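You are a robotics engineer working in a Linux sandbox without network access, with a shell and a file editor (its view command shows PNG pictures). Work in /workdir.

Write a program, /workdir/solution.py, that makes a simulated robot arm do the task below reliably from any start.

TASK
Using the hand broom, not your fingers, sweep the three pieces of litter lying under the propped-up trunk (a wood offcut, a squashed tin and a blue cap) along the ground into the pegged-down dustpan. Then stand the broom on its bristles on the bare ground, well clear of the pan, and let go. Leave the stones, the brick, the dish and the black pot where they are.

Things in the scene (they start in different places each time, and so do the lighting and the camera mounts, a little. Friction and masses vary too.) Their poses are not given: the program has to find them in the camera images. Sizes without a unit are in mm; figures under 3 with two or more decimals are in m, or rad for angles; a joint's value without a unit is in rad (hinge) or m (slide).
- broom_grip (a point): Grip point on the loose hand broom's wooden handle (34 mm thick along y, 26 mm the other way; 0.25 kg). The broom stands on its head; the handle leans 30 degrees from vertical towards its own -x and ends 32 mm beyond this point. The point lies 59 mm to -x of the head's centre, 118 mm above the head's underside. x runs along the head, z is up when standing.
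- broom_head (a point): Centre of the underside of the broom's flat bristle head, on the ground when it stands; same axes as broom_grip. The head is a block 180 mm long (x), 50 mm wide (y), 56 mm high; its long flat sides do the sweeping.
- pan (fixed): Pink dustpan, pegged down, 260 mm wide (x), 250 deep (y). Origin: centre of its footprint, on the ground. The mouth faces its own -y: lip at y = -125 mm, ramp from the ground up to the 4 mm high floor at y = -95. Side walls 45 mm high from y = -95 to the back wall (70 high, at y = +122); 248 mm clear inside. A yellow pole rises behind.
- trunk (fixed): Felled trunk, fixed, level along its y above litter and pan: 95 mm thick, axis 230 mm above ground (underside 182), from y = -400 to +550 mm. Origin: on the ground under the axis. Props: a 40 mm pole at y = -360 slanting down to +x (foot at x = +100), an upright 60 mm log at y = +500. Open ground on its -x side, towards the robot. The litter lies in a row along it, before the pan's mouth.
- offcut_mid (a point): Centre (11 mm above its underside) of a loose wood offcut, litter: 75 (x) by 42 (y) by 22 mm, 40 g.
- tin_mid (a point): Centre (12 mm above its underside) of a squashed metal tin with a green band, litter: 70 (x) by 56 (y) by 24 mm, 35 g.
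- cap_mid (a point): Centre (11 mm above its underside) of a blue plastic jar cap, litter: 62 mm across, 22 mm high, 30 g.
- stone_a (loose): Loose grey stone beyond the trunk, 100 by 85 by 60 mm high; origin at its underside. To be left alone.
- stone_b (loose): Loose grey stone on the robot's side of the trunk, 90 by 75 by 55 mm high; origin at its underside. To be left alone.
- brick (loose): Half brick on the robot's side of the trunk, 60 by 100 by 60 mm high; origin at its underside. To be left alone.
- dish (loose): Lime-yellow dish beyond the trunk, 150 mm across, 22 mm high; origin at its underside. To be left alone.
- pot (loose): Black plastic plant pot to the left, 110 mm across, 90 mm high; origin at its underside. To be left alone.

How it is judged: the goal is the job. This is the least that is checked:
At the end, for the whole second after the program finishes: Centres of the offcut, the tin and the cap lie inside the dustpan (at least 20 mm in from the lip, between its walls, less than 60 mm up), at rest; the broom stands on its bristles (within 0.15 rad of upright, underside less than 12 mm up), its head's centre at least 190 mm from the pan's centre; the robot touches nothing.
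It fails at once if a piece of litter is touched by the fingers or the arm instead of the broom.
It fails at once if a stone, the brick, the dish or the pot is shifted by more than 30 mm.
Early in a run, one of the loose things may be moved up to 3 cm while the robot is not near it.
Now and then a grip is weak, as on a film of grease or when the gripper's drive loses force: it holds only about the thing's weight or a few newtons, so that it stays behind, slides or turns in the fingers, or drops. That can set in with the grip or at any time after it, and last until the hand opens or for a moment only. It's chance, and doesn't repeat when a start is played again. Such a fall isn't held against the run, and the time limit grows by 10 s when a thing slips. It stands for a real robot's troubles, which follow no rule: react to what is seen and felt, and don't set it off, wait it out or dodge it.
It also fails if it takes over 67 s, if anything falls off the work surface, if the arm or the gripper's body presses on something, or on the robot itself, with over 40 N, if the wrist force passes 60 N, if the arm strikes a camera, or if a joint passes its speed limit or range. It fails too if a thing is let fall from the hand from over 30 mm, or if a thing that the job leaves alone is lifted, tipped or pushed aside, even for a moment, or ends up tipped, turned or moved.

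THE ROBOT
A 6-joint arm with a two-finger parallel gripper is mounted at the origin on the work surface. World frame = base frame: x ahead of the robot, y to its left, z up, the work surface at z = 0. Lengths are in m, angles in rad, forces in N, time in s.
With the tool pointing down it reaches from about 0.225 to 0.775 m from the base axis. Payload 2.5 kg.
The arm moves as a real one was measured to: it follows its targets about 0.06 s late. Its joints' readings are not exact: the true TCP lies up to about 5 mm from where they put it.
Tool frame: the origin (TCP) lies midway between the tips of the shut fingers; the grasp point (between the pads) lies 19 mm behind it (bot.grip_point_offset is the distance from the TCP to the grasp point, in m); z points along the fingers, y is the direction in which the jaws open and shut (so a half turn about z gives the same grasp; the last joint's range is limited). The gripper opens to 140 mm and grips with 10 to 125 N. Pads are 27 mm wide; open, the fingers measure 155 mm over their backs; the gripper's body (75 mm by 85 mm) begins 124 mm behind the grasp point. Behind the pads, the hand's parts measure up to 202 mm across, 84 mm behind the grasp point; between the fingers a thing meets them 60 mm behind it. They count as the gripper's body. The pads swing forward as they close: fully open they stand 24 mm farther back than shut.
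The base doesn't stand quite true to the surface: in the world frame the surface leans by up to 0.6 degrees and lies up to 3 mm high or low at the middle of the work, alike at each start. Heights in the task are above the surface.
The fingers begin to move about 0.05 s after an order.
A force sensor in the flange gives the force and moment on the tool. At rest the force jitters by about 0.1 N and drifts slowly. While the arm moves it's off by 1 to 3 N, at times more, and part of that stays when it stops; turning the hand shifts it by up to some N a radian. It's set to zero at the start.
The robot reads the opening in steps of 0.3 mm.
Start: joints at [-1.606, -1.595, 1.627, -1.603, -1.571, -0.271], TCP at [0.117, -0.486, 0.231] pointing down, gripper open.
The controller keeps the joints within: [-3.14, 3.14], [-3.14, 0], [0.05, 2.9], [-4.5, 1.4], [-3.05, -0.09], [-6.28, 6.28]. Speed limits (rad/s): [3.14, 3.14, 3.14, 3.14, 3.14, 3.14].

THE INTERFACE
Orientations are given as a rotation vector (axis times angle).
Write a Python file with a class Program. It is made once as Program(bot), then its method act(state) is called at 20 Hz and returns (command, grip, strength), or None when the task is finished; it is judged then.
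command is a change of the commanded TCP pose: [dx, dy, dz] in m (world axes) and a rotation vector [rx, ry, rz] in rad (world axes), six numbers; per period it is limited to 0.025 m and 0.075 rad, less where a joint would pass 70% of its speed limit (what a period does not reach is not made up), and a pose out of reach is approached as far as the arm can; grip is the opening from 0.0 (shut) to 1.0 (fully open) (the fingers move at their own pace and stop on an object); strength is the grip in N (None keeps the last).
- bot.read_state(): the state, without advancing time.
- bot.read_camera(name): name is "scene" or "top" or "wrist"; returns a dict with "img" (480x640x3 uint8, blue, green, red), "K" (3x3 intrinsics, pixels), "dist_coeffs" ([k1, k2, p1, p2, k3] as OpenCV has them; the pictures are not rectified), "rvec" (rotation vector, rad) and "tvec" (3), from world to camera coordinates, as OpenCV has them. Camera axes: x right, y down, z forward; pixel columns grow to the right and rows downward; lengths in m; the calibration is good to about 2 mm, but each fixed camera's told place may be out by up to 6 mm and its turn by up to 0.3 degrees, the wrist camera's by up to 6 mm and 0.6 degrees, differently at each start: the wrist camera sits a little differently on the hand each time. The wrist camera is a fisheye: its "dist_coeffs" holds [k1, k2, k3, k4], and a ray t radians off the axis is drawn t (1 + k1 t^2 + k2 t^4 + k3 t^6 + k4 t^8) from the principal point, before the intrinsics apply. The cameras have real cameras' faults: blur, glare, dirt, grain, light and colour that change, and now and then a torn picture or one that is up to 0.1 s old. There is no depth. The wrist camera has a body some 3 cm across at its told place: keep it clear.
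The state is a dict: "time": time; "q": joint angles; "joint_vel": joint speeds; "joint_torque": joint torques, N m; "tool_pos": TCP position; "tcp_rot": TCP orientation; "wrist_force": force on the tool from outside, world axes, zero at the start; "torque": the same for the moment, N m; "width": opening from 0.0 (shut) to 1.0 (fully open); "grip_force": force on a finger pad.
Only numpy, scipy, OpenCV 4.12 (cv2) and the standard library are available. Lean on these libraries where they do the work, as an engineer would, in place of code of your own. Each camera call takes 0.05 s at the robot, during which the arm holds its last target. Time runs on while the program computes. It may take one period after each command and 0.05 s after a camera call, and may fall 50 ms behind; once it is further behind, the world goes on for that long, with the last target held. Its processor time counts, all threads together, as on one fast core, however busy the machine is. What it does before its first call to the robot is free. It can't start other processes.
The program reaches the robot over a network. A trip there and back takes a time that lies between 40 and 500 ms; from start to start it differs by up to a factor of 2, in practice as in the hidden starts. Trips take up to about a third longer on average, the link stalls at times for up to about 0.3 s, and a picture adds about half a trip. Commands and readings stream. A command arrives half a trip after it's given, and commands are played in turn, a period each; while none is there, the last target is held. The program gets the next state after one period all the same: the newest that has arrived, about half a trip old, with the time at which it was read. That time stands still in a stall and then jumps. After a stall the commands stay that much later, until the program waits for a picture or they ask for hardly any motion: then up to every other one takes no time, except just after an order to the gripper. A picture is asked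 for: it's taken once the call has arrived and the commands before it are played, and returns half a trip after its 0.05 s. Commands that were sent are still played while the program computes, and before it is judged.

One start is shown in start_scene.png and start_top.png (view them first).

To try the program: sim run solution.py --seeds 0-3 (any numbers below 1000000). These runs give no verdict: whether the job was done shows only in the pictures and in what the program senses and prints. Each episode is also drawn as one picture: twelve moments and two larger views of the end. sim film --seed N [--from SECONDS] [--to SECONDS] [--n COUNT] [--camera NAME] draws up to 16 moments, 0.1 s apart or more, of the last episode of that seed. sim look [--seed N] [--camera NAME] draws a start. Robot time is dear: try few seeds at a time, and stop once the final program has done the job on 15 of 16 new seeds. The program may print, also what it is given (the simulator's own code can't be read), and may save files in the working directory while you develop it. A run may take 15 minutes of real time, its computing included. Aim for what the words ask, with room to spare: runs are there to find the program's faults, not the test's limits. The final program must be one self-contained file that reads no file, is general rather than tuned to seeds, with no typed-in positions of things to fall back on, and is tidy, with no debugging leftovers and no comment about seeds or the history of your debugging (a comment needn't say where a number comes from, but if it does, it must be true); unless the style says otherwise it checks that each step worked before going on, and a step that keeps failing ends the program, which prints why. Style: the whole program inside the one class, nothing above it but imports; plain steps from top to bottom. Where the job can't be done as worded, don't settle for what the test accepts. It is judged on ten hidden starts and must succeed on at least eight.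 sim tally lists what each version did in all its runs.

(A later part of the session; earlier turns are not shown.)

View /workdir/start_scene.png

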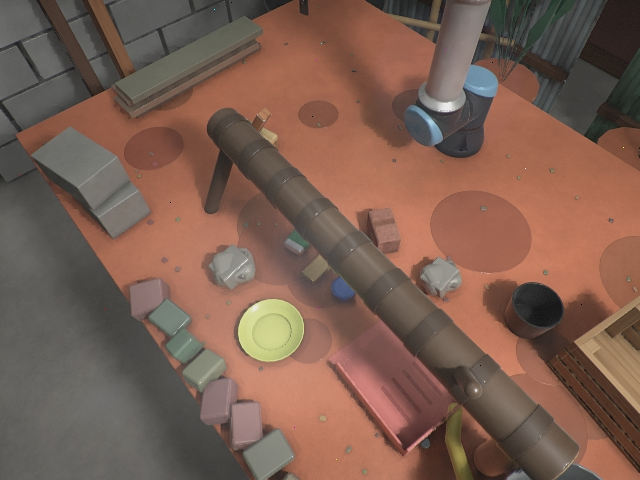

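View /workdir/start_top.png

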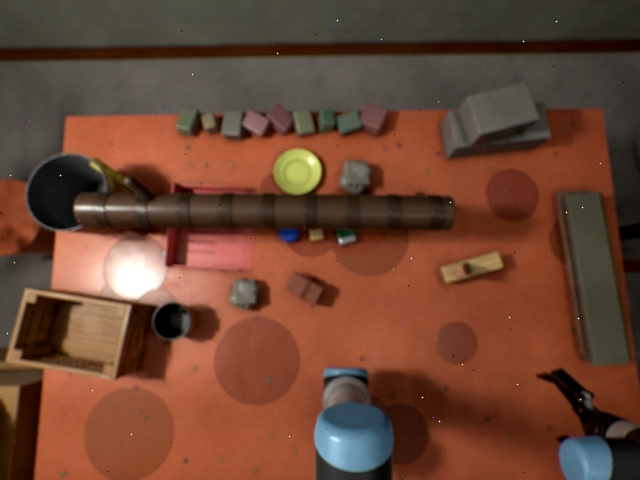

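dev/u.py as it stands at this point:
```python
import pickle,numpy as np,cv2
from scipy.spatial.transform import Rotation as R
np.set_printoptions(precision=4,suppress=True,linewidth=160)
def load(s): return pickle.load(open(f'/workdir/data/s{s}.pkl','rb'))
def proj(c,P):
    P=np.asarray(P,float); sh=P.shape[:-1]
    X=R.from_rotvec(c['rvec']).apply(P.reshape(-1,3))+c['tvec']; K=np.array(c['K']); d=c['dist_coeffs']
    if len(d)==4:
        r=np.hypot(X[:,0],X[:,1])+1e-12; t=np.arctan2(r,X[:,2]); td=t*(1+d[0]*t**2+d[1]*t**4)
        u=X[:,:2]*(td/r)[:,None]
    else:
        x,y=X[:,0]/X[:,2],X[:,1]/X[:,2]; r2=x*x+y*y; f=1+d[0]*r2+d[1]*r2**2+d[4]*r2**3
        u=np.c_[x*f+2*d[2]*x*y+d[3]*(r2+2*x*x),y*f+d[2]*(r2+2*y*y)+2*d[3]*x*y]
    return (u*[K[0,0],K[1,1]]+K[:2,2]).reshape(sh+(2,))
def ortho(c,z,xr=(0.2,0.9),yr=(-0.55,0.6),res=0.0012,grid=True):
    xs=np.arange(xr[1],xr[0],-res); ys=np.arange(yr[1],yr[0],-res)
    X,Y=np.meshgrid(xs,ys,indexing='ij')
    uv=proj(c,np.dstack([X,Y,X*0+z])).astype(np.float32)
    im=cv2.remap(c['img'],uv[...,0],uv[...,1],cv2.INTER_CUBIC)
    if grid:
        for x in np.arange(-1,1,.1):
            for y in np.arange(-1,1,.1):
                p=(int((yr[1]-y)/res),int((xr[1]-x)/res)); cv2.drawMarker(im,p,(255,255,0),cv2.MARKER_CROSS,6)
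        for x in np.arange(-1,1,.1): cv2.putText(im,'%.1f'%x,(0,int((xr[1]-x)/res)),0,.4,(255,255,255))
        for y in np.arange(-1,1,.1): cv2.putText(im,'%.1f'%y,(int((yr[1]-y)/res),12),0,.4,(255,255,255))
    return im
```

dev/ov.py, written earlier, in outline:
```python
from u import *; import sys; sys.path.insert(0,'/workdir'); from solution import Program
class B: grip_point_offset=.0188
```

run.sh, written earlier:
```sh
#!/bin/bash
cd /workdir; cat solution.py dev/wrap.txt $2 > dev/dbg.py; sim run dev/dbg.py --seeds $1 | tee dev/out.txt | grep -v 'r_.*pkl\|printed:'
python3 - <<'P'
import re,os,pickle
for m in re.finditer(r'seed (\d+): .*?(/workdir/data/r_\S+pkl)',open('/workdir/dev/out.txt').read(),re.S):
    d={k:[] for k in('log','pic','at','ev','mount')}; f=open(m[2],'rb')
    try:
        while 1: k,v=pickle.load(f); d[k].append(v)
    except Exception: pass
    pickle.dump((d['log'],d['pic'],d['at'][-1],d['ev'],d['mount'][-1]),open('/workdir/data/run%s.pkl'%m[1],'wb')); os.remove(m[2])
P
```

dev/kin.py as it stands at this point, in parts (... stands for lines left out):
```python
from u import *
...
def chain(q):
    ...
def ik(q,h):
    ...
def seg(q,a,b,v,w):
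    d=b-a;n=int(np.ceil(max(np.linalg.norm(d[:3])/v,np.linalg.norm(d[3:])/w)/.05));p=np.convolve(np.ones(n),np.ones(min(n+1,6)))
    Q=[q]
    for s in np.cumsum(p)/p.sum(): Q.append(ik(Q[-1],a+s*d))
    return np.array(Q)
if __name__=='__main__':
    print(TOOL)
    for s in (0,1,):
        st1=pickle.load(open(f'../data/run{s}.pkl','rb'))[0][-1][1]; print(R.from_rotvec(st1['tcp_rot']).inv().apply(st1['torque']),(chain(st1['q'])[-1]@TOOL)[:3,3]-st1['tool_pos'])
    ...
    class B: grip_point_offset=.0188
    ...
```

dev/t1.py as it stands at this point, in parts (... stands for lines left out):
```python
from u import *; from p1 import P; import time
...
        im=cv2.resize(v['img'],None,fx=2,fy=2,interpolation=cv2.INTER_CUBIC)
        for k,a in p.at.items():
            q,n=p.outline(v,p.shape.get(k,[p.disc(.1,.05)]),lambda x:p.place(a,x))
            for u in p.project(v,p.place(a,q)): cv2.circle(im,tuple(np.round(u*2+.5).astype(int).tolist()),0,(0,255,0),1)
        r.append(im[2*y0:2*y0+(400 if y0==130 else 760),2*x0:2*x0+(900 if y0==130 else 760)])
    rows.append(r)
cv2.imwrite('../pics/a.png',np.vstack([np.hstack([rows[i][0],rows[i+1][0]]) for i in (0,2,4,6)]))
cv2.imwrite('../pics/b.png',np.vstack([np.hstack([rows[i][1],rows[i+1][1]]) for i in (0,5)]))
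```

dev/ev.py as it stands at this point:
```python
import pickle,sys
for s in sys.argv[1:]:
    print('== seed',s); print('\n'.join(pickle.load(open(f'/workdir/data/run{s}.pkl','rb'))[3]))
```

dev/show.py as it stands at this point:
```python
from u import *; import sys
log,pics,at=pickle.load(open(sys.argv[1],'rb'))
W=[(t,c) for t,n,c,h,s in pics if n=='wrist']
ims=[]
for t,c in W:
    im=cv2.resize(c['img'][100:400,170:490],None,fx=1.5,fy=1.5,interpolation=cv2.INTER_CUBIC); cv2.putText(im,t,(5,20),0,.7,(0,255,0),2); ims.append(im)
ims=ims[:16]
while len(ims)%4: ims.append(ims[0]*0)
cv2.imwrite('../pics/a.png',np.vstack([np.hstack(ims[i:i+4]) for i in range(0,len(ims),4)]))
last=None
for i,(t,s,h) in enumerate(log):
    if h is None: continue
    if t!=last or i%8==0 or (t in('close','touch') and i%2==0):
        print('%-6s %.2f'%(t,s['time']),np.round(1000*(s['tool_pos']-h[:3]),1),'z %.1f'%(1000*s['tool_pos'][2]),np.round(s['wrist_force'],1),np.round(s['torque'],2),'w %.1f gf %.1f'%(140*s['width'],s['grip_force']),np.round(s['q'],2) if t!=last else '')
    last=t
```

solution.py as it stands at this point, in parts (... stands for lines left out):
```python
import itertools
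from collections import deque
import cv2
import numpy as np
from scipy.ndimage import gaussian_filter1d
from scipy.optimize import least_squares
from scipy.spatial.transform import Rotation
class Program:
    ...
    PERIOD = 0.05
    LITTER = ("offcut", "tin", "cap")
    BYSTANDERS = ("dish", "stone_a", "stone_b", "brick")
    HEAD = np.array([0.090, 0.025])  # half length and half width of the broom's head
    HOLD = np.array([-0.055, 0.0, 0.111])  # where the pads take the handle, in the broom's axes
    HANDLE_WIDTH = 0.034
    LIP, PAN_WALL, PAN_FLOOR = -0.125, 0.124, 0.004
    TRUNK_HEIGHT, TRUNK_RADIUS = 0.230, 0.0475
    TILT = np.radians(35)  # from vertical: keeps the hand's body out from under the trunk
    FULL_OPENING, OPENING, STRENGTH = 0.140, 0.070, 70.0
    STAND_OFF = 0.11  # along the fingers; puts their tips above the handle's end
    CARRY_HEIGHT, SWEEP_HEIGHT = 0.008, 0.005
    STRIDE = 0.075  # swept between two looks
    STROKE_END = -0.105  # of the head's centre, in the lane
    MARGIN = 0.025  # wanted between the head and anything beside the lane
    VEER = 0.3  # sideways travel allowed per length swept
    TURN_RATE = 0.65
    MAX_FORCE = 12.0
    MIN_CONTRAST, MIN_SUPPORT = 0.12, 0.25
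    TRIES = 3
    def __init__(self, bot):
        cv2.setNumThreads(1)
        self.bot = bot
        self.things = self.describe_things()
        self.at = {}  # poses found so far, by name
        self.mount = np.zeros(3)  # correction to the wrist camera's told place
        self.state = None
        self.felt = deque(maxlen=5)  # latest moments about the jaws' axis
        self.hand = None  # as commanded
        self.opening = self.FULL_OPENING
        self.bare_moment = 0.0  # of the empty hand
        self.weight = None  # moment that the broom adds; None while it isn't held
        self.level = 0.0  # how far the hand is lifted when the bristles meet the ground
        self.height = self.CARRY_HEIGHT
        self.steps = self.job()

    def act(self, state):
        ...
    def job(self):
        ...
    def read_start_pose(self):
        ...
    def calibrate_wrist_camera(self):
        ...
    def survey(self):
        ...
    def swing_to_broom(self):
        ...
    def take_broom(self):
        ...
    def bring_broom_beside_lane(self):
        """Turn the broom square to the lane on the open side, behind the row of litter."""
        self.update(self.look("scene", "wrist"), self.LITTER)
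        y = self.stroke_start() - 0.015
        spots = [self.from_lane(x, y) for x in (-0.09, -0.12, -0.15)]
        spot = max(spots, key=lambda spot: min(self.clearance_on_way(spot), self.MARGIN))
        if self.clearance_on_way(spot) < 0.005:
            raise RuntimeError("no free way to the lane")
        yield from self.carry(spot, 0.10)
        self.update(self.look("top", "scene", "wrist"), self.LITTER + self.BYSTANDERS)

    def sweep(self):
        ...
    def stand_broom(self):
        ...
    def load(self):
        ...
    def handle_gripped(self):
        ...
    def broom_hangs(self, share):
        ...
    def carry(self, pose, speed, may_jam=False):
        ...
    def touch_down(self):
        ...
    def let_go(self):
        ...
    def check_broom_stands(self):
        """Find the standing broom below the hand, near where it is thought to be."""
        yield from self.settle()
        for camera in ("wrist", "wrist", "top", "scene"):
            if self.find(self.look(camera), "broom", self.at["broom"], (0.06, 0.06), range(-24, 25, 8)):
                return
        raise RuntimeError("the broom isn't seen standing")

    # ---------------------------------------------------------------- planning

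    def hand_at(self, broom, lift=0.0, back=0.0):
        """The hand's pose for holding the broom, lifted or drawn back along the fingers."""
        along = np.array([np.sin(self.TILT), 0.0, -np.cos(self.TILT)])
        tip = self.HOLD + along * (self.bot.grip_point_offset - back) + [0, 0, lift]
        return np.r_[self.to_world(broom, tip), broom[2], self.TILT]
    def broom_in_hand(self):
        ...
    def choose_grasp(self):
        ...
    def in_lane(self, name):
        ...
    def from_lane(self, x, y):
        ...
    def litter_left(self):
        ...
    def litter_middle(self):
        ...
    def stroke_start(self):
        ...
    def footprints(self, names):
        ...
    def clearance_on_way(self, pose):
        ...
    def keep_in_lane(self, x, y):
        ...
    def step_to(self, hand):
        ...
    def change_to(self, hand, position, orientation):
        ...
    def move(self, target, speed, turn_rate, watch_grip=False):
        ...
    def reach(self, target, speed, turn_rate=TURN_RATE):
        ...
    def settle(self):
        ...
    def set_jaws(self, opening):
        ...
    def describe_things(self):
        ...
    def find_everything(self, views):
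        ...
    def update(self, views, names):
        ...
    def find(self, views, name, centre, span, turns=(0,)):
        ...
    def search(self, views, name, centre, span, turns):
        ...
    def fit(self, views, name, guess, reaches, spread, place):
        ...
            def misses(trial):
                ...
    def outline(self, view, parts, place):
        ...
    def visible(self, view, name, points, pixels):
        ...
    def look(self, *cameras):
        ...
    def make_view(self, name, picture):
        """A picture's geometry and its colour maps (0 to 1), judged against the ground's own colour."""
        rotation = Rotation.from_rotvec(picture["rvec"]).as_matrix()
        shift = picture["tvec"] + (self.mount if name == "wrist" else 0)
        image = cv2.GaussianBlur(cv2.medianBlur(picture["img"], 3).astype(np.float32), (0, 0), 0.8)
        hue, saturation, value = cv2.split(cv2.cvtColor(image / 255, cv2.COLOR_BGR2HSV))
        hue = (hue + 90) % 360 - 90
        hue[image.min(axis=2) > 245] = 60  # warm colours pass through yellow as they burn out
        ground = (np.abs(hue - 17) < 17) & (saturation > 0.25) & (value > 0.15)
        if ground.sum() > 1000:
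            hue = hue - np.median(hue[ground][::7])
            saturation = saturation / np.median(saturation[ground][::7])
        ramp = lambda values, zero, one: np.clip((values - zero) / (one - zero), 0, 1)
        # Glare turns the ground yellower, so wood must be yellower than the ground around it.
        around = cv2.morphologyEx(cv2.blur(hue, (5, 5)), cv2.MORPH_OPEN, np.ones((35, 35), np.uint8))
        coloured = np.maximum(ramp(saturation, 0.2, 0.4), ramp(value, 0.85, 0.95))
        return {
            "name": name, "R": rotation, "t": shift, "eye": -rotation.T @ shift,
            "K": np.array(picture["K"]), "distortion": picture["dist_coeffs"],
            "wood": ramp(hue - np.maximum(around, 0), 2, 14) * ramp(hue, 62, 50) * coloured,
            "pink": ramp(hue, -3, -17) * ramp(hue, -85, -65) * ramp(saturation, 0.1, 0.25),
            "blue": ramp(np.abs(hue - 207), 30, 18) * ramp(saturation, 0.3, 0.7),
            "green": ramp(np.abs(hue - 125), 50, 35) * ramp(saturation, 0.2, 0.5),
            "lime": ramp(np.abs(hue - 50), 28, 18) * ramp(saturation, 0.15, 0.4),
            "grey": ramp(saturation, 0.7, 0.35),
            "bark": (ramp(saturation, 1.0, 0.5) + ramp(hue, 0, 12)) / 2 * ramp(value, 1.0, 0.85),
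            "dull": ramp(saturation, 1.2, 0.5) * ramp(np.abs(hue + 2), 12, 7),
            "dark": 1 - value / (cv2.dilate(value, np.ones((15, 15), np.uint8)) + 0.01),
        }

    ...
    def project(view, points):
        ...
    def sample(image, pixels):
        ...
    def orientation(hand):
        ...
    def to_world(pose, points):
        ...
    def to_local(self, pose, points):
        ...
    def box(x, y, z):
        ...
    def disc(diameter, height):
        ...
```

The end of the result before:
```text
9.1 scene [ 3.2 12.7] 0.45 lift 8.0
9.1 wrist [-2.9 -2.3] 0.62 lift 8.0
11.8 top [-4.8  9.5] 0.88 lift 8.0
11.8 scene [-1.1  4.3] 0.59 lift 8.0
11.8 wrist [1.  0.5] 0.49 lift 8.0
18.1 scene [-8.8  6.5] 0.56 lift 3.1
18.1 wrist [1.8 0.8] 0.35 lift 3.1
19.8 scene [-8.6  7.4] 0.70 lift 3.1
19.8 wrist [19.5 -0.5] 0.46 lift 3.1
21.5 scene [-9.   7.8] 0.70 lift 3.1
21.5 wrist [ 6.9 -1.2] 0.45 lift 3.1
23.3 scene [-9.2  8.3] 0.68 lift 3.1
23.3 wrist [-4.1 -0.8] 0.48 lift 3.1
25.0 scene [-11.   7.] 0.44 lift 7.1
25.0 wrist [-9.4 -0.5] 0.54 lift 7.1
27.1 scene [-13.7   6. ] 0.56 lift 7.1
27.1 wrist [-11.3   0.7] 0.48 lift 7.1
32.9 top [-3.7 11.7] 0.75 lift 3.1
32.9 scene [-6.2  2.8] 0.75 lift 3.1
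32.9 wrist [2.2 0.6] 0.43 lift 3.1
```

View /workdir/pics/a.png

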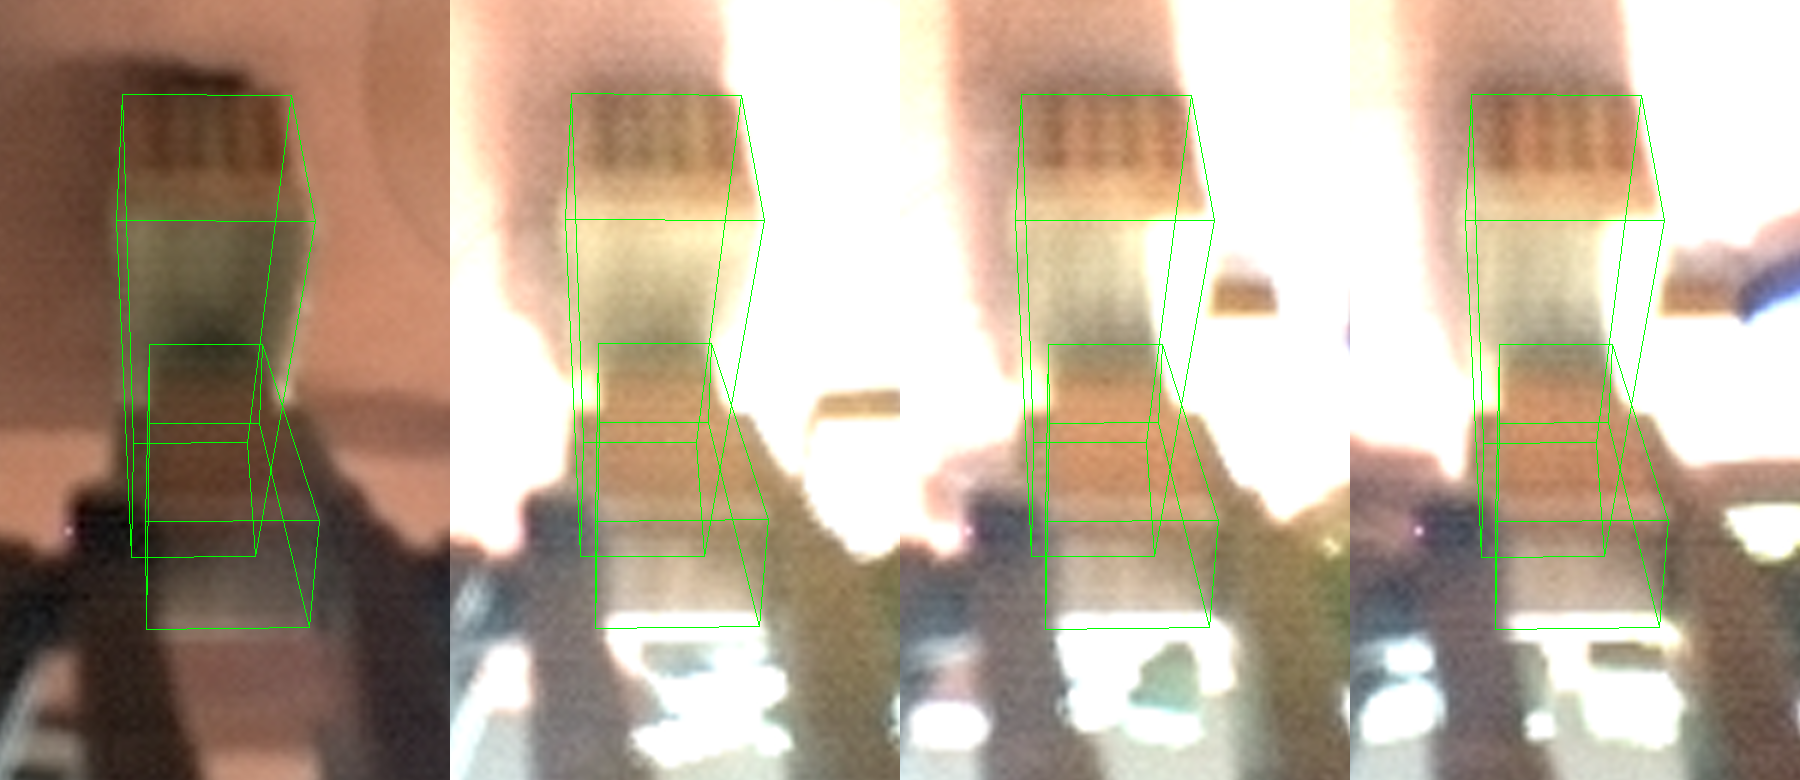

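```bash
cd /workdir; python3 - <<'E'
s=open('solution.py').read()
def rep(a,b):
    global s
    assert s.count(a)==1,a
    s=s.replace(a,b)
rep(s[s.index('        """Find the standing broom below'):s.index('    # ---------------------------------------------------------------- planning')],'''        """Find the standing broom with all cameras; the wrist's then places it against the fingers."""
        yield from self.settle()
        for _ in range(self.TRIES):
            views = self.look("top", "scene", "wrist")
            if not self.find(views, "broom", self.at["broom"], (0.07, 0.07), range(-24, 25, 8)):
                continue
            rough = self.at["broom"]
            fine, support = self.fit(views[-1:], "broom", rough[:2], (5, 3), (0.01, 0.01),
                                     lambda xy, points: self.to_world((*xy, rough[2]), points))
            along, across = np.abs(self.to_local(rough, (*fine, 0))[:2])
            if support > 0.5 and along < 0.02 and across < 0.012:
                self.at["broom"] = np.r_[fine, rough[2]]
            return
        raise RuntimeError("the broom isn't seen standing")

    def align_fixed_cameras(self, views):
        """Shift the fixed cameras, and all they found, so that they see the held broom where the arm has it."""
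        held = self.at["broom"]
        seen, support = self.fit(views, "broom", held[:2], (6, 3), (0.01, 0.01),
                                 lambda xy, points: self.to_world((*xy, held[2]), points) + [0, 0, self.height])
        shift = np.r_[held[:2] - seen, 0]
        if support > 0.5 and np.linalg.norm(shift) < 0.025:
            self.map_shift += shift
            self.at = {name: pose if name == "broom" else pose + shift for name, pose in self.at.items()}

''')
rep('''        self.update(self.look("top", "scene", "wrist"), self.LITTER + self.BYSTANDERS)
''','''        views = self.look("top", "scene")
        self.update(views, self.LITTER + self.BYSTANDERS)
        self.align_fixed_cameras(views)
''')
rep('''        self.state = None
''','''        self.map_shift = np.zeros(3)  # correction to the fixed cameras' told places
        self.state = None
''')
rep('(self.mount if name == "wrist" else 0)','(self.mount if name == "wrist" else -rotation @ self.map_shift)')
open('solution.py','w').write(s)
s=open('dev/wrap.txt').read()
s=s.replace("    def touch_down(s):","""    def align_fixed_cameras(s,v):
        s.out=''; super().align_fixed_cameras(v); s.say('shift',(1000*s.map_shift).round(1),s.out)
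    def check_broom_stands(s):
        old=s.at['broom']; yield from super().check_broom_stands(); s.say('  fine',s.out,(1000*s.to_local(old,s.at['broom'])[:2]).round(1),'skew %.0f'%np.degrees(s.choose_grasp()[2]-s.at['broom'][2]))
    def touch_down(s):""")
s=s.replace("(1000*s.in_lane(n)).round().astype(int),s.out)","(1000*s.in_lane(n)).round().astype(int),s.out) if n not in('dish','stone_a') or not r or s.tag!='sweep' else getattr(s,'acc','')")
open('dev/wrap.txt','w').write(s)
E
dev/run.sh 0,2,5,6 || true; python3 dev/ev.py 0 2 5 6
```

```text
seed 0: ran (48.07 s, 0.63 s of it while the program computed)
  peaks (forces smoothed over 0.04 s; joint_speed as a share of its limit): {'wrist_N': 15.63, 'joint_speed': 0.48}
    The grip didn't hold; trying again.
    Done: the litter is in the pan and the broom stands clear of it.
    final {'offcut': [-36.0, -28.0], 'tin': [0.0, -44.0], 'cap': [56.0, -52.0], 'broom': [-78.0, -541.0]}
seed 2: ran (46.41 s, 0.6 s of it while the program computed)
  peaks (forces smoothed over 0.04 s; joint_speed as a share of its limit): {'wrist_N': 16.88, 'joint_speed': 0.48}
    The broom slipped or grounded; taking it anew.
    Done: the litter is in the pan and the broom stands clear of it.
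    final {'offcut': [-4.0, 16.0], 'tin': [0.0, 64.0], 'cap': [8.0, -44.0], 'broom': [-38.0, -528.0]}
seed 5: ran (50.41 s, 0.67 s of it while the program computed)
  peaks (forces smoothed over 0.04 s; joint_speed as a share of its limit): {'wrist_N': 9.52, 'joint_speed': 0.48}
    The broom slipped or grounded; taking it anew.
    The broom slipped or grounded; taking it anew.
    Done: the litter is in the pan and the broom stands clear of it.
    final {'offcut': [8.0, -56.0], 'tin': [12.0, -12.0], 'cap': [4.0, 48.0], 'broom': [-14.0, -501.0]}
seed 6: ran (39.85 s, 0.59 s of it while the program computed)
  peaks (forces smoothed over 0.04 s; joint_speed as a share of its limit): {'wrist_N': 12.83, 'joint_speed': 0.45}
    Done: the litter is in the pan and the broom stands clear of it.
    final {'offcut': [-24.0, -48.0], 'tin': [-20.0, -0.0], 'cap': [48.0, -40.0], 'broom': [-44.0, -518.0]}
seed 0 drawn, picture: /workdir/pics/film_21_0.png
seed 2 drawn, picture: /workdir/pics/film_21_2.png
seed 5 drawn, picture: /workdir/pics/film_21_5.png
seed 6 drawn, picture: /workdir/pics/film_21_6.png
4 run
== seed 0
0.0 B [-135 -630]  pan [0 0] 0.43/0.65 broom [-135 -630] 0.52/0.90 dish [ 178 -269] 0.78/0.91 stone_a [ 149 -441] 0.66 stone_b [-210  -88] 0.62 brick [-200 -278] 0.14/0.52 offcut [  -4 -252] 0.41 tin [  -8 -348] 0.19 cap [ -16 -428] 0.31
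4.0 > take_broom
5.6 broom top True 0.48/0.80 [18.1 -7.2] 2.2
5.6   fine 0.48/0.80/0.84 [29.5 -8.2] skew 0
10.3 > let_go
12.2 broom top True 0.47/0.84 [-12.2   3.4] 1.5
12.2   fine 0.47/0.84/0.89 [-3.6  2.5] skew 0
16.2 weight 0.64 mount [ 3.3  5.4 -2.7]
16.2 > bring_broom_beside_lane
16.2 B [-126 -655]  offcut [  -4 -252] 0.49 tin [  -8 -352] 0.26 cap [ -24 -440] 0.23
18.6 B [ -90 -540]  offcut [  -8 -252] 0.39 tin [ -12 -348] 0.18 cap [ -16 -428] 0.31 dish [ 178 -268] 0.78/0.86 stone_a [ 145 -437] 0.59 stone_b [-210  -88] 0.62 brick [-200 -280] 0.16/0.50
18.6 shift [13.2 -0.5  0. ] /0.70
18.6 > sweep
23.1 level -1.2
24.5 B [ -51 -468]  offcut [  -8 -248] 0.52 tin [ -12 -352] 0.25 cap [ -28 -412] 0.22
26.4 B [ -31 -396]  offcut [ -12 -232] 0.54 tin [ -12 -292] 0.31 cap [ -16 -344] 0.28
28.4 B [ -17 -323]  offcut [ -12 -160] 0.44 tin [  -8 -216] 0.33 cap [   0 -272] 0.38
30.4 B [ -13 -250]  offcut [ 148 -316] 0.41 tin [  -8 -140] 0.28 cap [   8 -200] 0.39
32.3 B [  -7 -178]  offcut [-24  -4] 0.48 tin [-12 -76] 0.15 cap [  20 -128] 0.49
34.6 B [   9 -105]  offcut [-40  12] 0.39 tin [  0 -44] 0.25 cap [ 56 -60] 0.54
40.7 B [ -73 -541]  offcut [-36 -28] 0.49 tin LOST [  0 -44] 0.08 cap [ 56 -52] 0.38
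40.7 > stand_broom
43.8 level -1.3
43.8 > let_go
45.6 broom top True 0.44/0.73 [-3.1  1.5] -1.9
45.6   fine 0.44/0.73/0.78 [-5.2  0.3] skew 0
== seed 2
0.0 B [ -74 -588]  pan [0 0] 0.44/0.56 broom [ -74 -588] 0.55/0.92 dish [ 198 -249] 0.77/0.86 stone_a [ 188 -452] 0.68 stone_b [-195 -110] 0.64 brick [-174 -262] 0.17/0.61 offcut [   4 -328] 0.50 tin [  12 -244] 0.38 cap [   4 -420] 0.41
4.0 > take_broom
5.7 broom top True 0.57/0.90 [ 1.5 14.4] 1.1
5.7   fine 0.57/0.90/0.96 [ 3.7 11.9] skew 15
9.8 weight 0.49 mount [ 2.5  5.7 -0.7]
9.8 > bring_broom_beside_lane
9.8 B [ -49 -581]  offcut [   8 -336] 0.56 tin [  16 -248] 0.29 cap [   0 -432] 0.52
12.2 B [ -90 -532]  offcut [   4 -328] 0.48 tin [  12 -244] 0.38 cap [   4 -420] 0.41 dish [ 198 -249] 0.78/0.88 stone_a [ 188 -452] 0.67 stone_b [-195 -110] 0.64 brick [-175 -263] 0.18/0.60
12.2 shift [ 8.3 -2.5  0. ] /0.72
12.2 > sweep
16.2 level -0.6
16.3 move slipped load 0.31 of 0.48607419876631996 35.346 65.9337776619941 [-3.1 -0.9 -1.3]
17.4 level -0.7
17.4 > let_go
18.8 > take_broom
19.3 broom top True 0.46/0.72 [-1.2  3.3] -6.5
19.3   fine 0.46/0.72/0.75 [-7.7  3.4] skew 0
23.3 weight 0.51 mount [ 2.5  5.7 -0.7]
24.9 B [ -16 -460]  offcut [   0 -332] 0.57 tin [  12 -244] 0.32 cap [  -4 -408] 0.56
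26.6 B [   4 -389]  offcut [   0 -280] 0.50 tin [  12 -232] 0.37 cap [   8 -340] 0.60
28.4 B [   6 -318]  offcut [  -4 -208] 0.49 tin [   8 -160] 0.35 cap [   8 -268] 0.60
30.0 B [   2 -247]  offcut [  -8 -132] 0.54 tin [  8 -84] 0.32 cap [   4 -196] 0.61
31.6 B [  -2 -176]  offcut [-12 -56] 0.51 tin [  4 -12] 0.28 cap [   0 -124] 0.55
33.9 B [   0 -105]  offcut [-12  12] 0.49 tin [ 0 64] 0.28 cap [  0 -52] 0.50
39.7 B [ -37 -530]  offcut [-4 16] 0.37 tin LOST [ 0 64] 0.07 cap [  8 -44] 0.30
39.7 > stand_broom
42.2 level 0.2
42.2 > let_go
44.1 broom top True 0.45/0.68 [5.9 2.6] 0.5
44.1   fine 0.45/0.68/0.66 [-0.3  2. ] skew 0
== seed 5
0.0 B [ -96 -653]  pan [0 0] 0.56/0.94 broom [ -96 -653] 0.59/0.80 dish [ 206 -245] 0.66/1.00 stone_a [ 204 -439] 0.70 stone_b [-196  -64] 0.66 brick [-174 -287] 0.27/0.74 offcut [   4 -396] 0.65 tin [  16 -300] 0.34 cap [  12 -220] 0.62
3.9 > take_broom
5.5 broom top True 0.55/0.78 [-22.1 -17.7] 0.9
5.5   fine 0.55/0.78/0.76 [-20.9 -18.4] skew 0
9.6 weight 0.32 mount [ 3.1 -2.2 -1.6]
9.6 > bring_broom_beside_lane
9.6 B [-123 -646]  offcut [   8 -400] 0.46 tin [   8 -316] 0.17 cap [   8 -224] 0.34
11.9 B [ -90 -500]  offcut [   4 -396] 0.65 tin [  16 -300] 0.34 cap [  12 -220] 0.62 dish [ 206 -245] 0.64/0.97 stone_a [ 204 -439] 0.70 stone_b [-196  -64] 0.66 brick [-173 -288] 0.26/0.73
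11.9 shift [ 8.9 -2.5  0. ] /0.78
11.9 > sweep
15.8 level -0.3
15.9 move slipped load 0.17 of 0.31763828755807866 33.428 69.62536811828613 [-0.3 -2.9 -0.4]
16.9 level -0.3
16.9 > let_go
18.2 > take_broom
18.7 broom top True 0.55/0.78 [-0.5 -1.6] 0.9
18.7   fine 0.55/0.78/0.77 [-1.7 -2.1] skew 0
22.4 weight 0.61 mount [ 3.1 -2.2 -1.6]
23.6 B [   7 -433]  offcut [   4 -392] 0.53 tin [   8 -316] 0.13 cap [   8 -224] 0.22
24.2 move slipped load 0.60 of 0.6140892447257584 33.70199999999999 21.87768816947937 [ 0.3 -3.9 -1.4]
25.5 level 4.5
25.5 > let_go
26.9 > take_broom
27.3 broom top True 0.47/0.71 [-2.9  0.2] 0.0
27.3   fine 0.47/0.71/0.61 [-1.7 -0.4] skew 0
31.2 weight 0.57 mount [ 3.1 -2.2 -1.6]
32.2 B [   6 -367]  offcut [   4 -328] 0.55 tin [  12 -272] 0.22 cap [   8 -216] 0.31
33.7 B [   8 -302]  offcut [   4 -260] 0.52 tin [  12 -208] 0.26 cap [   8 -152] 0.30
35.2 B [   8 -236]  offcut [-60 -60] 0.53 tin [   8 -144] 0.26 cap [  4 -88] 0.23
36.8 B [   8 -171]  offcut [   4 -120] 0.51 tin [  8 -76] 0.24 cap [  4 -20] 0.22
38.6 B [   4 -105]  offcut [-80  36] 0.56 tin [  4 -12] 0.22 cap [ 0 44] 0.21
44.0 B [ -13 -498]  offcut [  8 -56] 0.37 tin [ 12 -12] 0.13 cap [ 4 48] 0.26
44.0 > stand_broom
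46.3 level 0.7
46.3 > let_go
48.2 broom top True 0.54/0.78 [-0.3 -1.7] 1.5
48.2   fine 0.54/0.78/0.76 [-1.8 -2.2] skew 0
== seed 6
0.0 B [-124 -697]  pan [0 0] 0.41/0.84 broom [-124 -697] 0.52/0.85 dish [ 194 -236] 0.82/1.00 stone_a [ 173 -467] 0.68 stone_b [-200  -79] 0.65 brick [-180 -271] 0.15/0.62 offcut [ -16 -312] 0.61 tin [ -12 -236] 0.39 cap [  12 -412] 0.62
3.8 > take_broom
5.5 broom top True 0.55/0.92 [16.4 15.9] 1.3
5.5   fine 0.55/0.92/0.99 [19.3 15.1] skew 0
9.6 weight 0.60 mount [ 3.6  2.6 -4.7]
9.6 > bring_broom_beside_lane
9.6 B [-101 -705]  offcut [ -16 -304] 0.56 tin [ -20 -248] 0.35 cap [   8 -416] 0.63
12.0 B [ -90 -516]  offcut [ -16 -316] 0.58 tin [ -12 -236] 0.38 cap [  12 -412] 0.63 dish [ 194 -236] 0.82/1.00 stone_a [ 173 -467] 0.67 stone_b [-200  -79] 0.66 brick [-180 -271] 0.13/0.62
12.0 shift [3.6 3.2 0. ] /0.88
12.0 > sweep
16.8 level -1.7
18.2 B [ -19 -450]  offcut [ -16 -308] 0.59 tin [ -24 -248] 0.33 cap [  12 -392] 0.67
20.0 B [  -6 -381]  offcut [ -24 -292] 0.60 tin [ -24 -232] 0.38 cap [  24 -328] 0.69
21.7 B [   0 -312]  offcut [ -32 -252] 0.60 tin [ -24 -192] 0.41 cap [  44 -256] 0.64
23.4 B [   5 -243]  offcut [ -28 -196] 0.52 tin [ -28 -148] 0.41 cap [  48 -188] 0.63
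25.1 B [   4 -174]  offcut [ -28 -120] 0.53 tin [-28 -72] 0.43 cap [  48 -116] 0.61
27.2 B [   9 -105]  offcut [-12 -72] 0.56 tin [-28   0] 0.41 cap [ 52 -48] 0.58
32.9 B [ -39 -519]  offcut [-24 -48] 0.51 tin [-20   0] 0.23 cap [ 48 -40] 0.48
32.9 > stand_broom
35.6 level -1.7
35.6 > let_go
37.5 broom top True 0.54/0.88 [-3.6  1.7] 1.1
37.5   fine 0.54/0.88/0.90 [-4.9  1. ] skew 0
```

```bash
cd /workdir/dev; cat > pl.py <<'E'
from u import *; import sys
ims=[]
for s in sys.argv[1:]:
    log=pickle.load(open(f'../data/run{s}.pkl','rb'))[0]
    im=np.full((330,1900,3),255,np.uint8); t=np.array([l[1]['time'] for l in log]); X=(t*1900/max(52,t[-1])).astype(int)
    M=np.array([R.from_rotvec(l[1]['tcp_rot']).inv().apply(l[1]['torque']) for l in log])
    def pl(y,c): cv2.polylines(im,[np.c_[X,np.clip(230-y,0,329)].astype(np.int32)],False,c,1)
    for k in (0,.5,1): cv2.line(im,(0,int(230-200*k)),(1900,int(230-200*k)),(210,210,210))
    for k in range(0,70,2): x=int(k*1900/max(52,t[-1])); cv2.putText(im,str(k),(x,325),0,.4,(0,0,0))
    pl(200*(M[:,1]-[l[4] for l in log]),(0,0,255)); pl(100*M[:,0],(200,150,150)); pl(np.array([l[1]['grip_force'] for l in log])*3,(0,150,0))
    pl(np.array([(l[1]['tool_pos'][2]-.0956)*5000 for l in log]),(255,0,0)); pl(np.array([(l[1]['width']*140-34)*10-60 for l in log]),(0,0,0))
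    cv2.putText(im,s,(5,20),0,.8,(0,0,0),2); ims.append(im)
cv2.imwrite('../pics/b.png',np.vstack(ims))
E
python3 pl.py 0 2 5 6
cat > t5.py <<'E'
from ov import *
rows=[]
for s,tt in [a.split(':') for a in sys.argv[1:]]:
    log,pics,at,ev,mount=pickle.load(open(f'/workdir/data/run{s}.pkl','rb'))
    p=Program(B()); p.mount=mount; r=[]
    for n in ('scene','wrist'):
        t,n,c,h,st,a=min([x for x in pics if x[1]==n],key=lambda x:abs(x[4]['time']-float(tt)))
        v=p.make_view(n,c); p.at=a; u=p.project(v,np.r_[p.from_lane(0,-.15)[:2],0]).astype(int)
        cr=lambda im:cv2.resize(im[u[1]-70:u[1]+70,u[0]-110:u[0]+110],None,fx=2.1,fy=2.1)
        r+=[cr(c['img']),cr((255*np.dstack([v['blue'],v['green'],v['wood']])).astype(np.uint8))]
    rows.append(np.hstack(r))
cv2.imwrite('../pics/a.png',np.vstack(rows))
E
python3 t5.py 0:30.4 0:34.6 0:40.7 5:35.2 5:38.6 2:39.7
```

View /workdir/pics/b.png

View /workdir/pics/a.png

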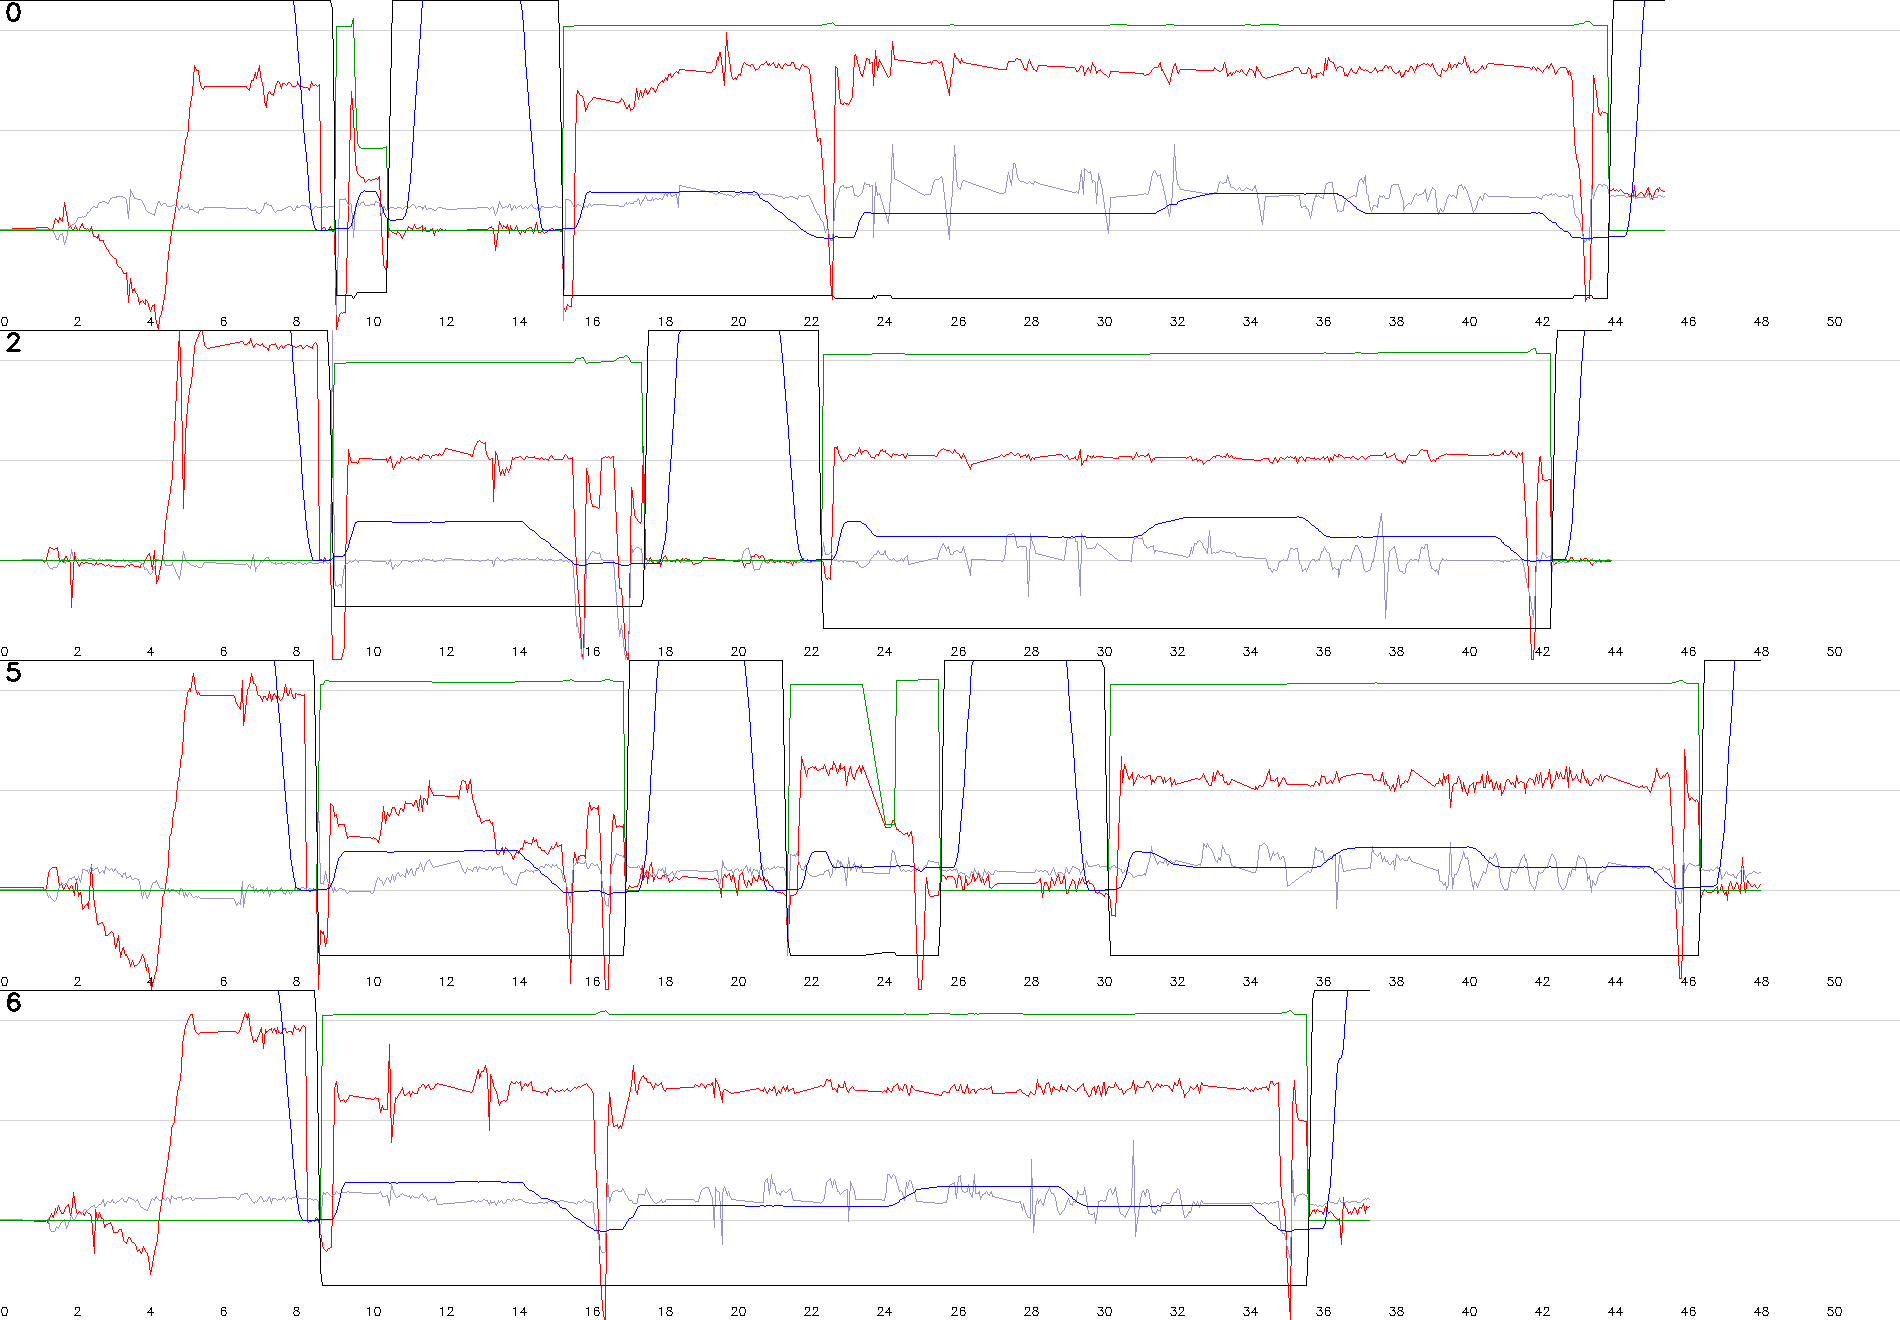

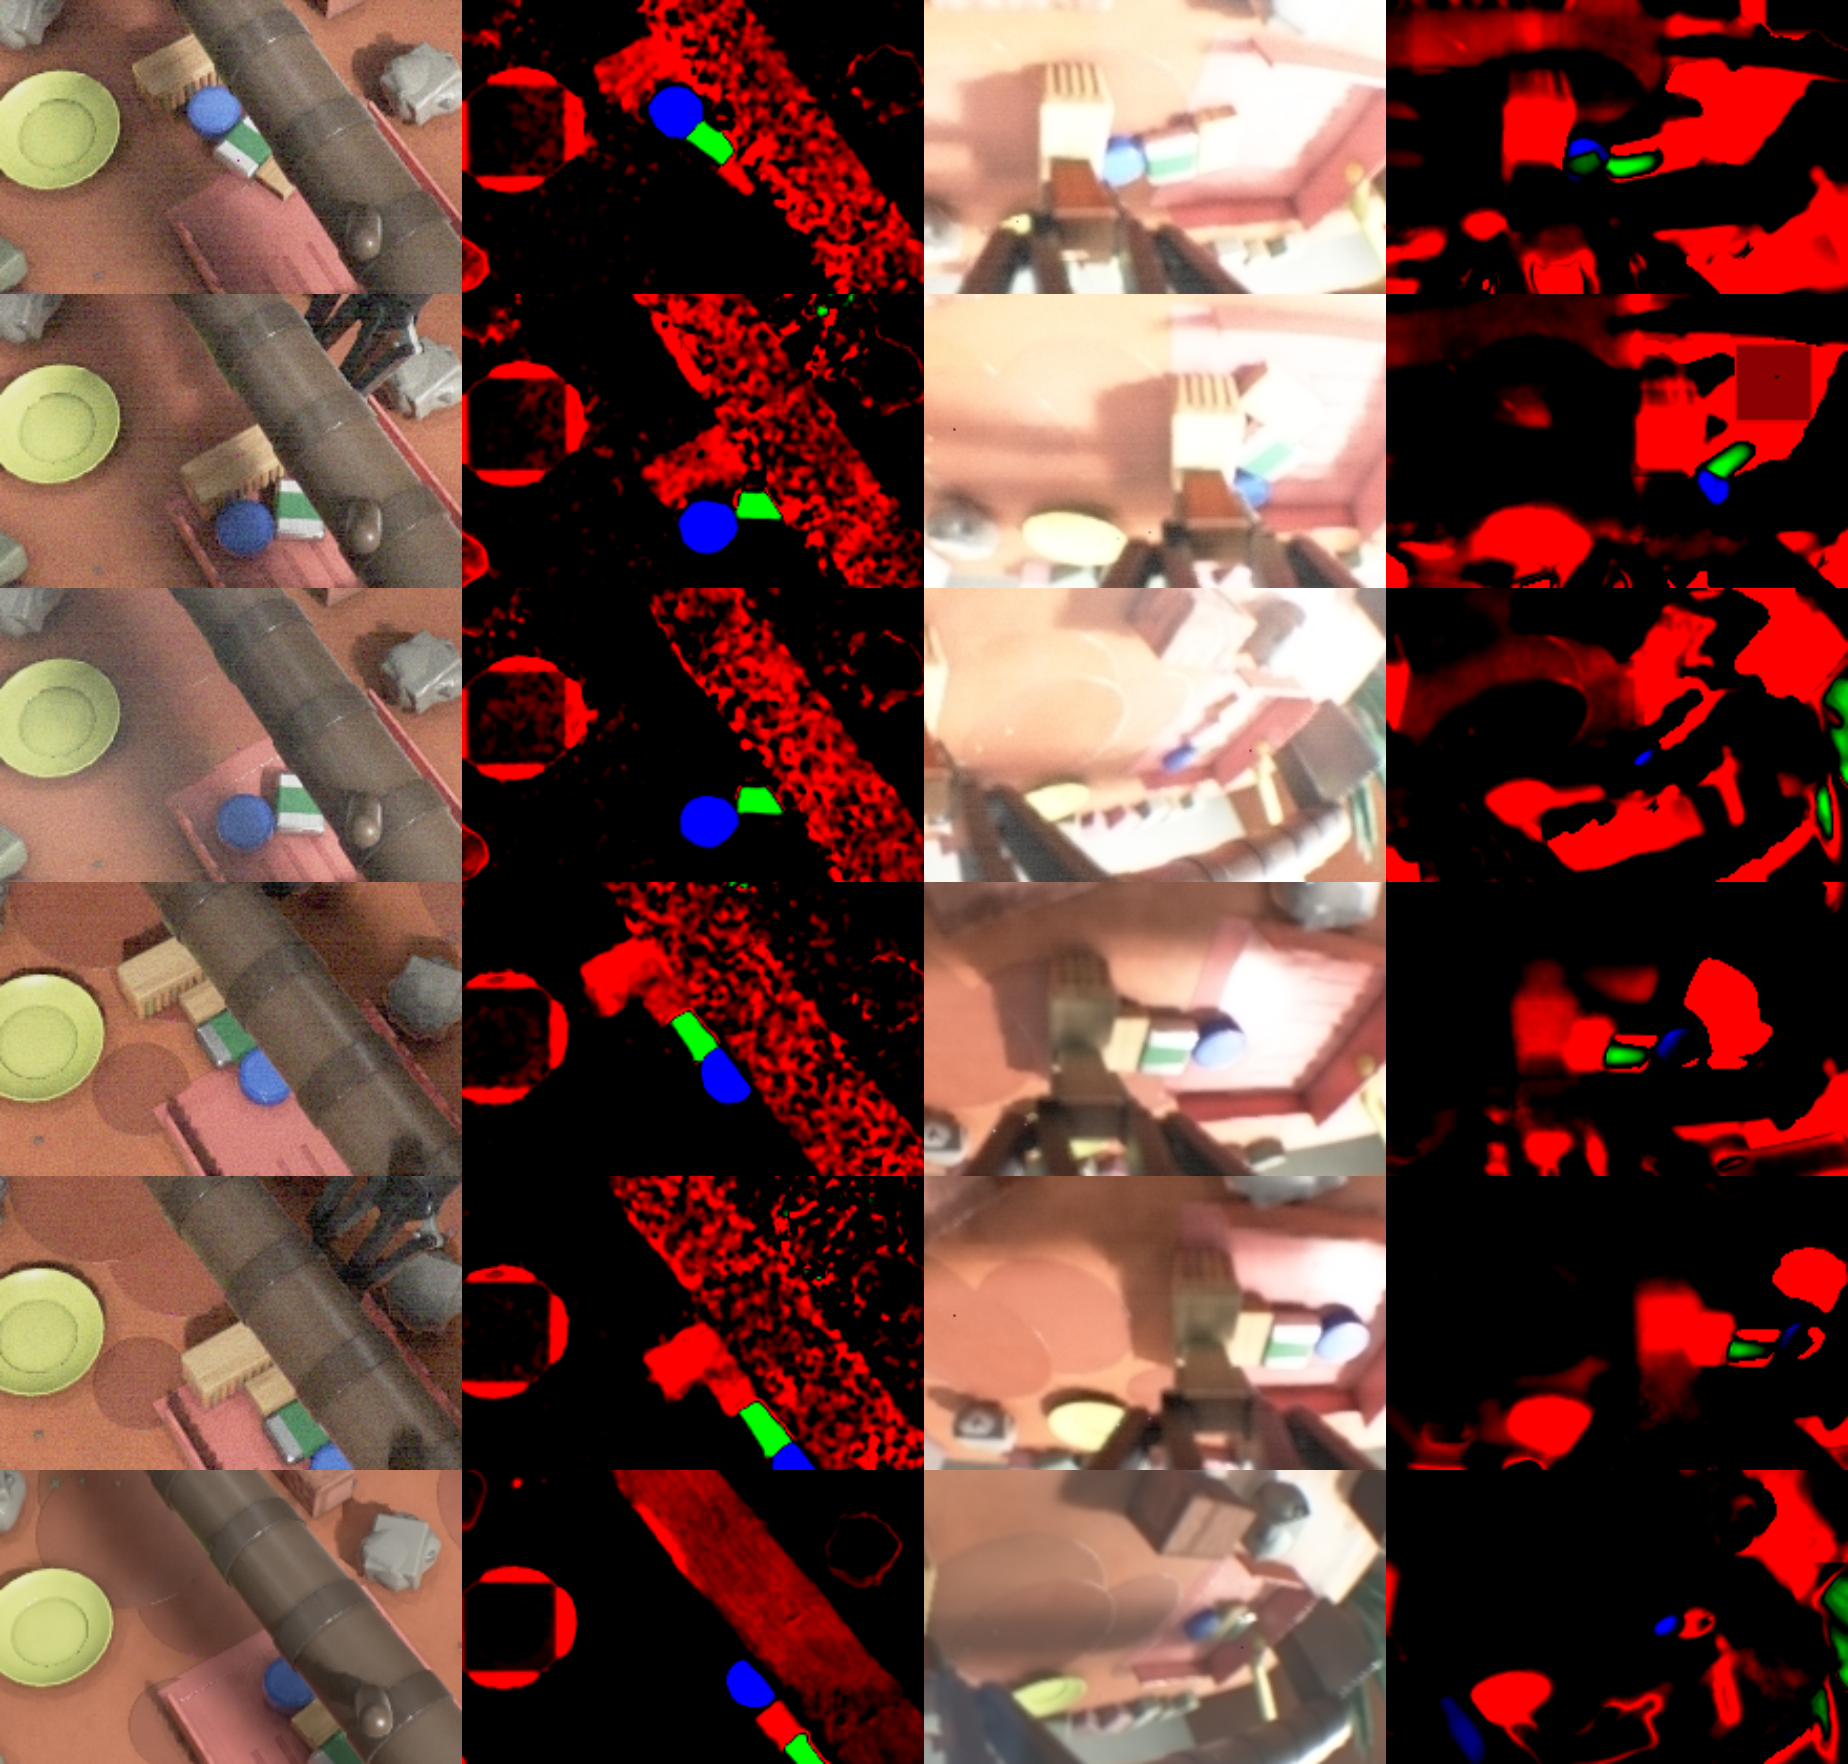

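```bash
cd /workdir/dev; python3 - <<'E'
from ov import *
log,pics,at,ev,mount=pickle.load(open('../data/run2.pkl','rb'))
p=Program(B()); p.mount=mount
t,n,c,h,st,a=[x for x in pics if x[0]=='take_broom' and x[1]=='wrist'][0]
v=p.make_view(n,c); im=cv2.resize(c['img'],None,fx=3,fy=3,interpolation=cv2.INTER_CUBIC)
for y,col in ((.060,(255,0,0)),(.068,(0,255,0)),(.078,(0,0,255))):
  for sg in(1,-1):
    for z in np.arange(-.19,-.06,.01):
        u=p.project(v,p.orientation(h).apply([.013,sg*y,z])+h[:3]); cv2.circle(im,tuple((u*3+1).astype(int).tolist()),2,col,-1)
out=[im[170*3:400*3,200*3:500*3]]
for t,n,c,h,st,a in pics:
    if t=='bring_broom_beside_lane':
        v=p.make_view(n,c); p.at=dict(a); q,sup=p.fit([v],'broom',a['broom'],(6,3,3),(.03,.03,.2),lambda q,x:p.to_world(q,x)+[0,0,.008])
        print(n,(1000*p.to_local(a['broom'],q)[:2]).round(1),np.degrees(q[2]-a['broom'][2]).round(1),sup)
        if n=='wrist':
            im=cv2.resize(c['img'],None,fx=6,fy=6,interpolation=cv2.INTER_CUBIC)
            for part in p.things['broom'][1]:
                u=(p.project(v,p.to_world(a['broom'],part)+[0,0,.008])*6+2.5).astype(int)
                for i in range(8):
                    for j in (1,2,4):
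                        if not i&j: cv2.line(im,tuple(u[i].tolist()),tuple(u[i|j].tolist()),(0,255,0),1)
            out.append(im[180*6:295*6,280*6:390*6])
cv2.imwrite('../pics/a.png',np.hstack(out))
E
```

View /workdir/pics/a.png

```text
scene [-10.6  -8.3] 8.3 0.12013435
wrist [-3.1  1.1] -5.1 0.7460954
top [ 9.2 -1.3] -7.2 0.8936464
scene [-7.9 14.9] 3.5 0.80931324
```

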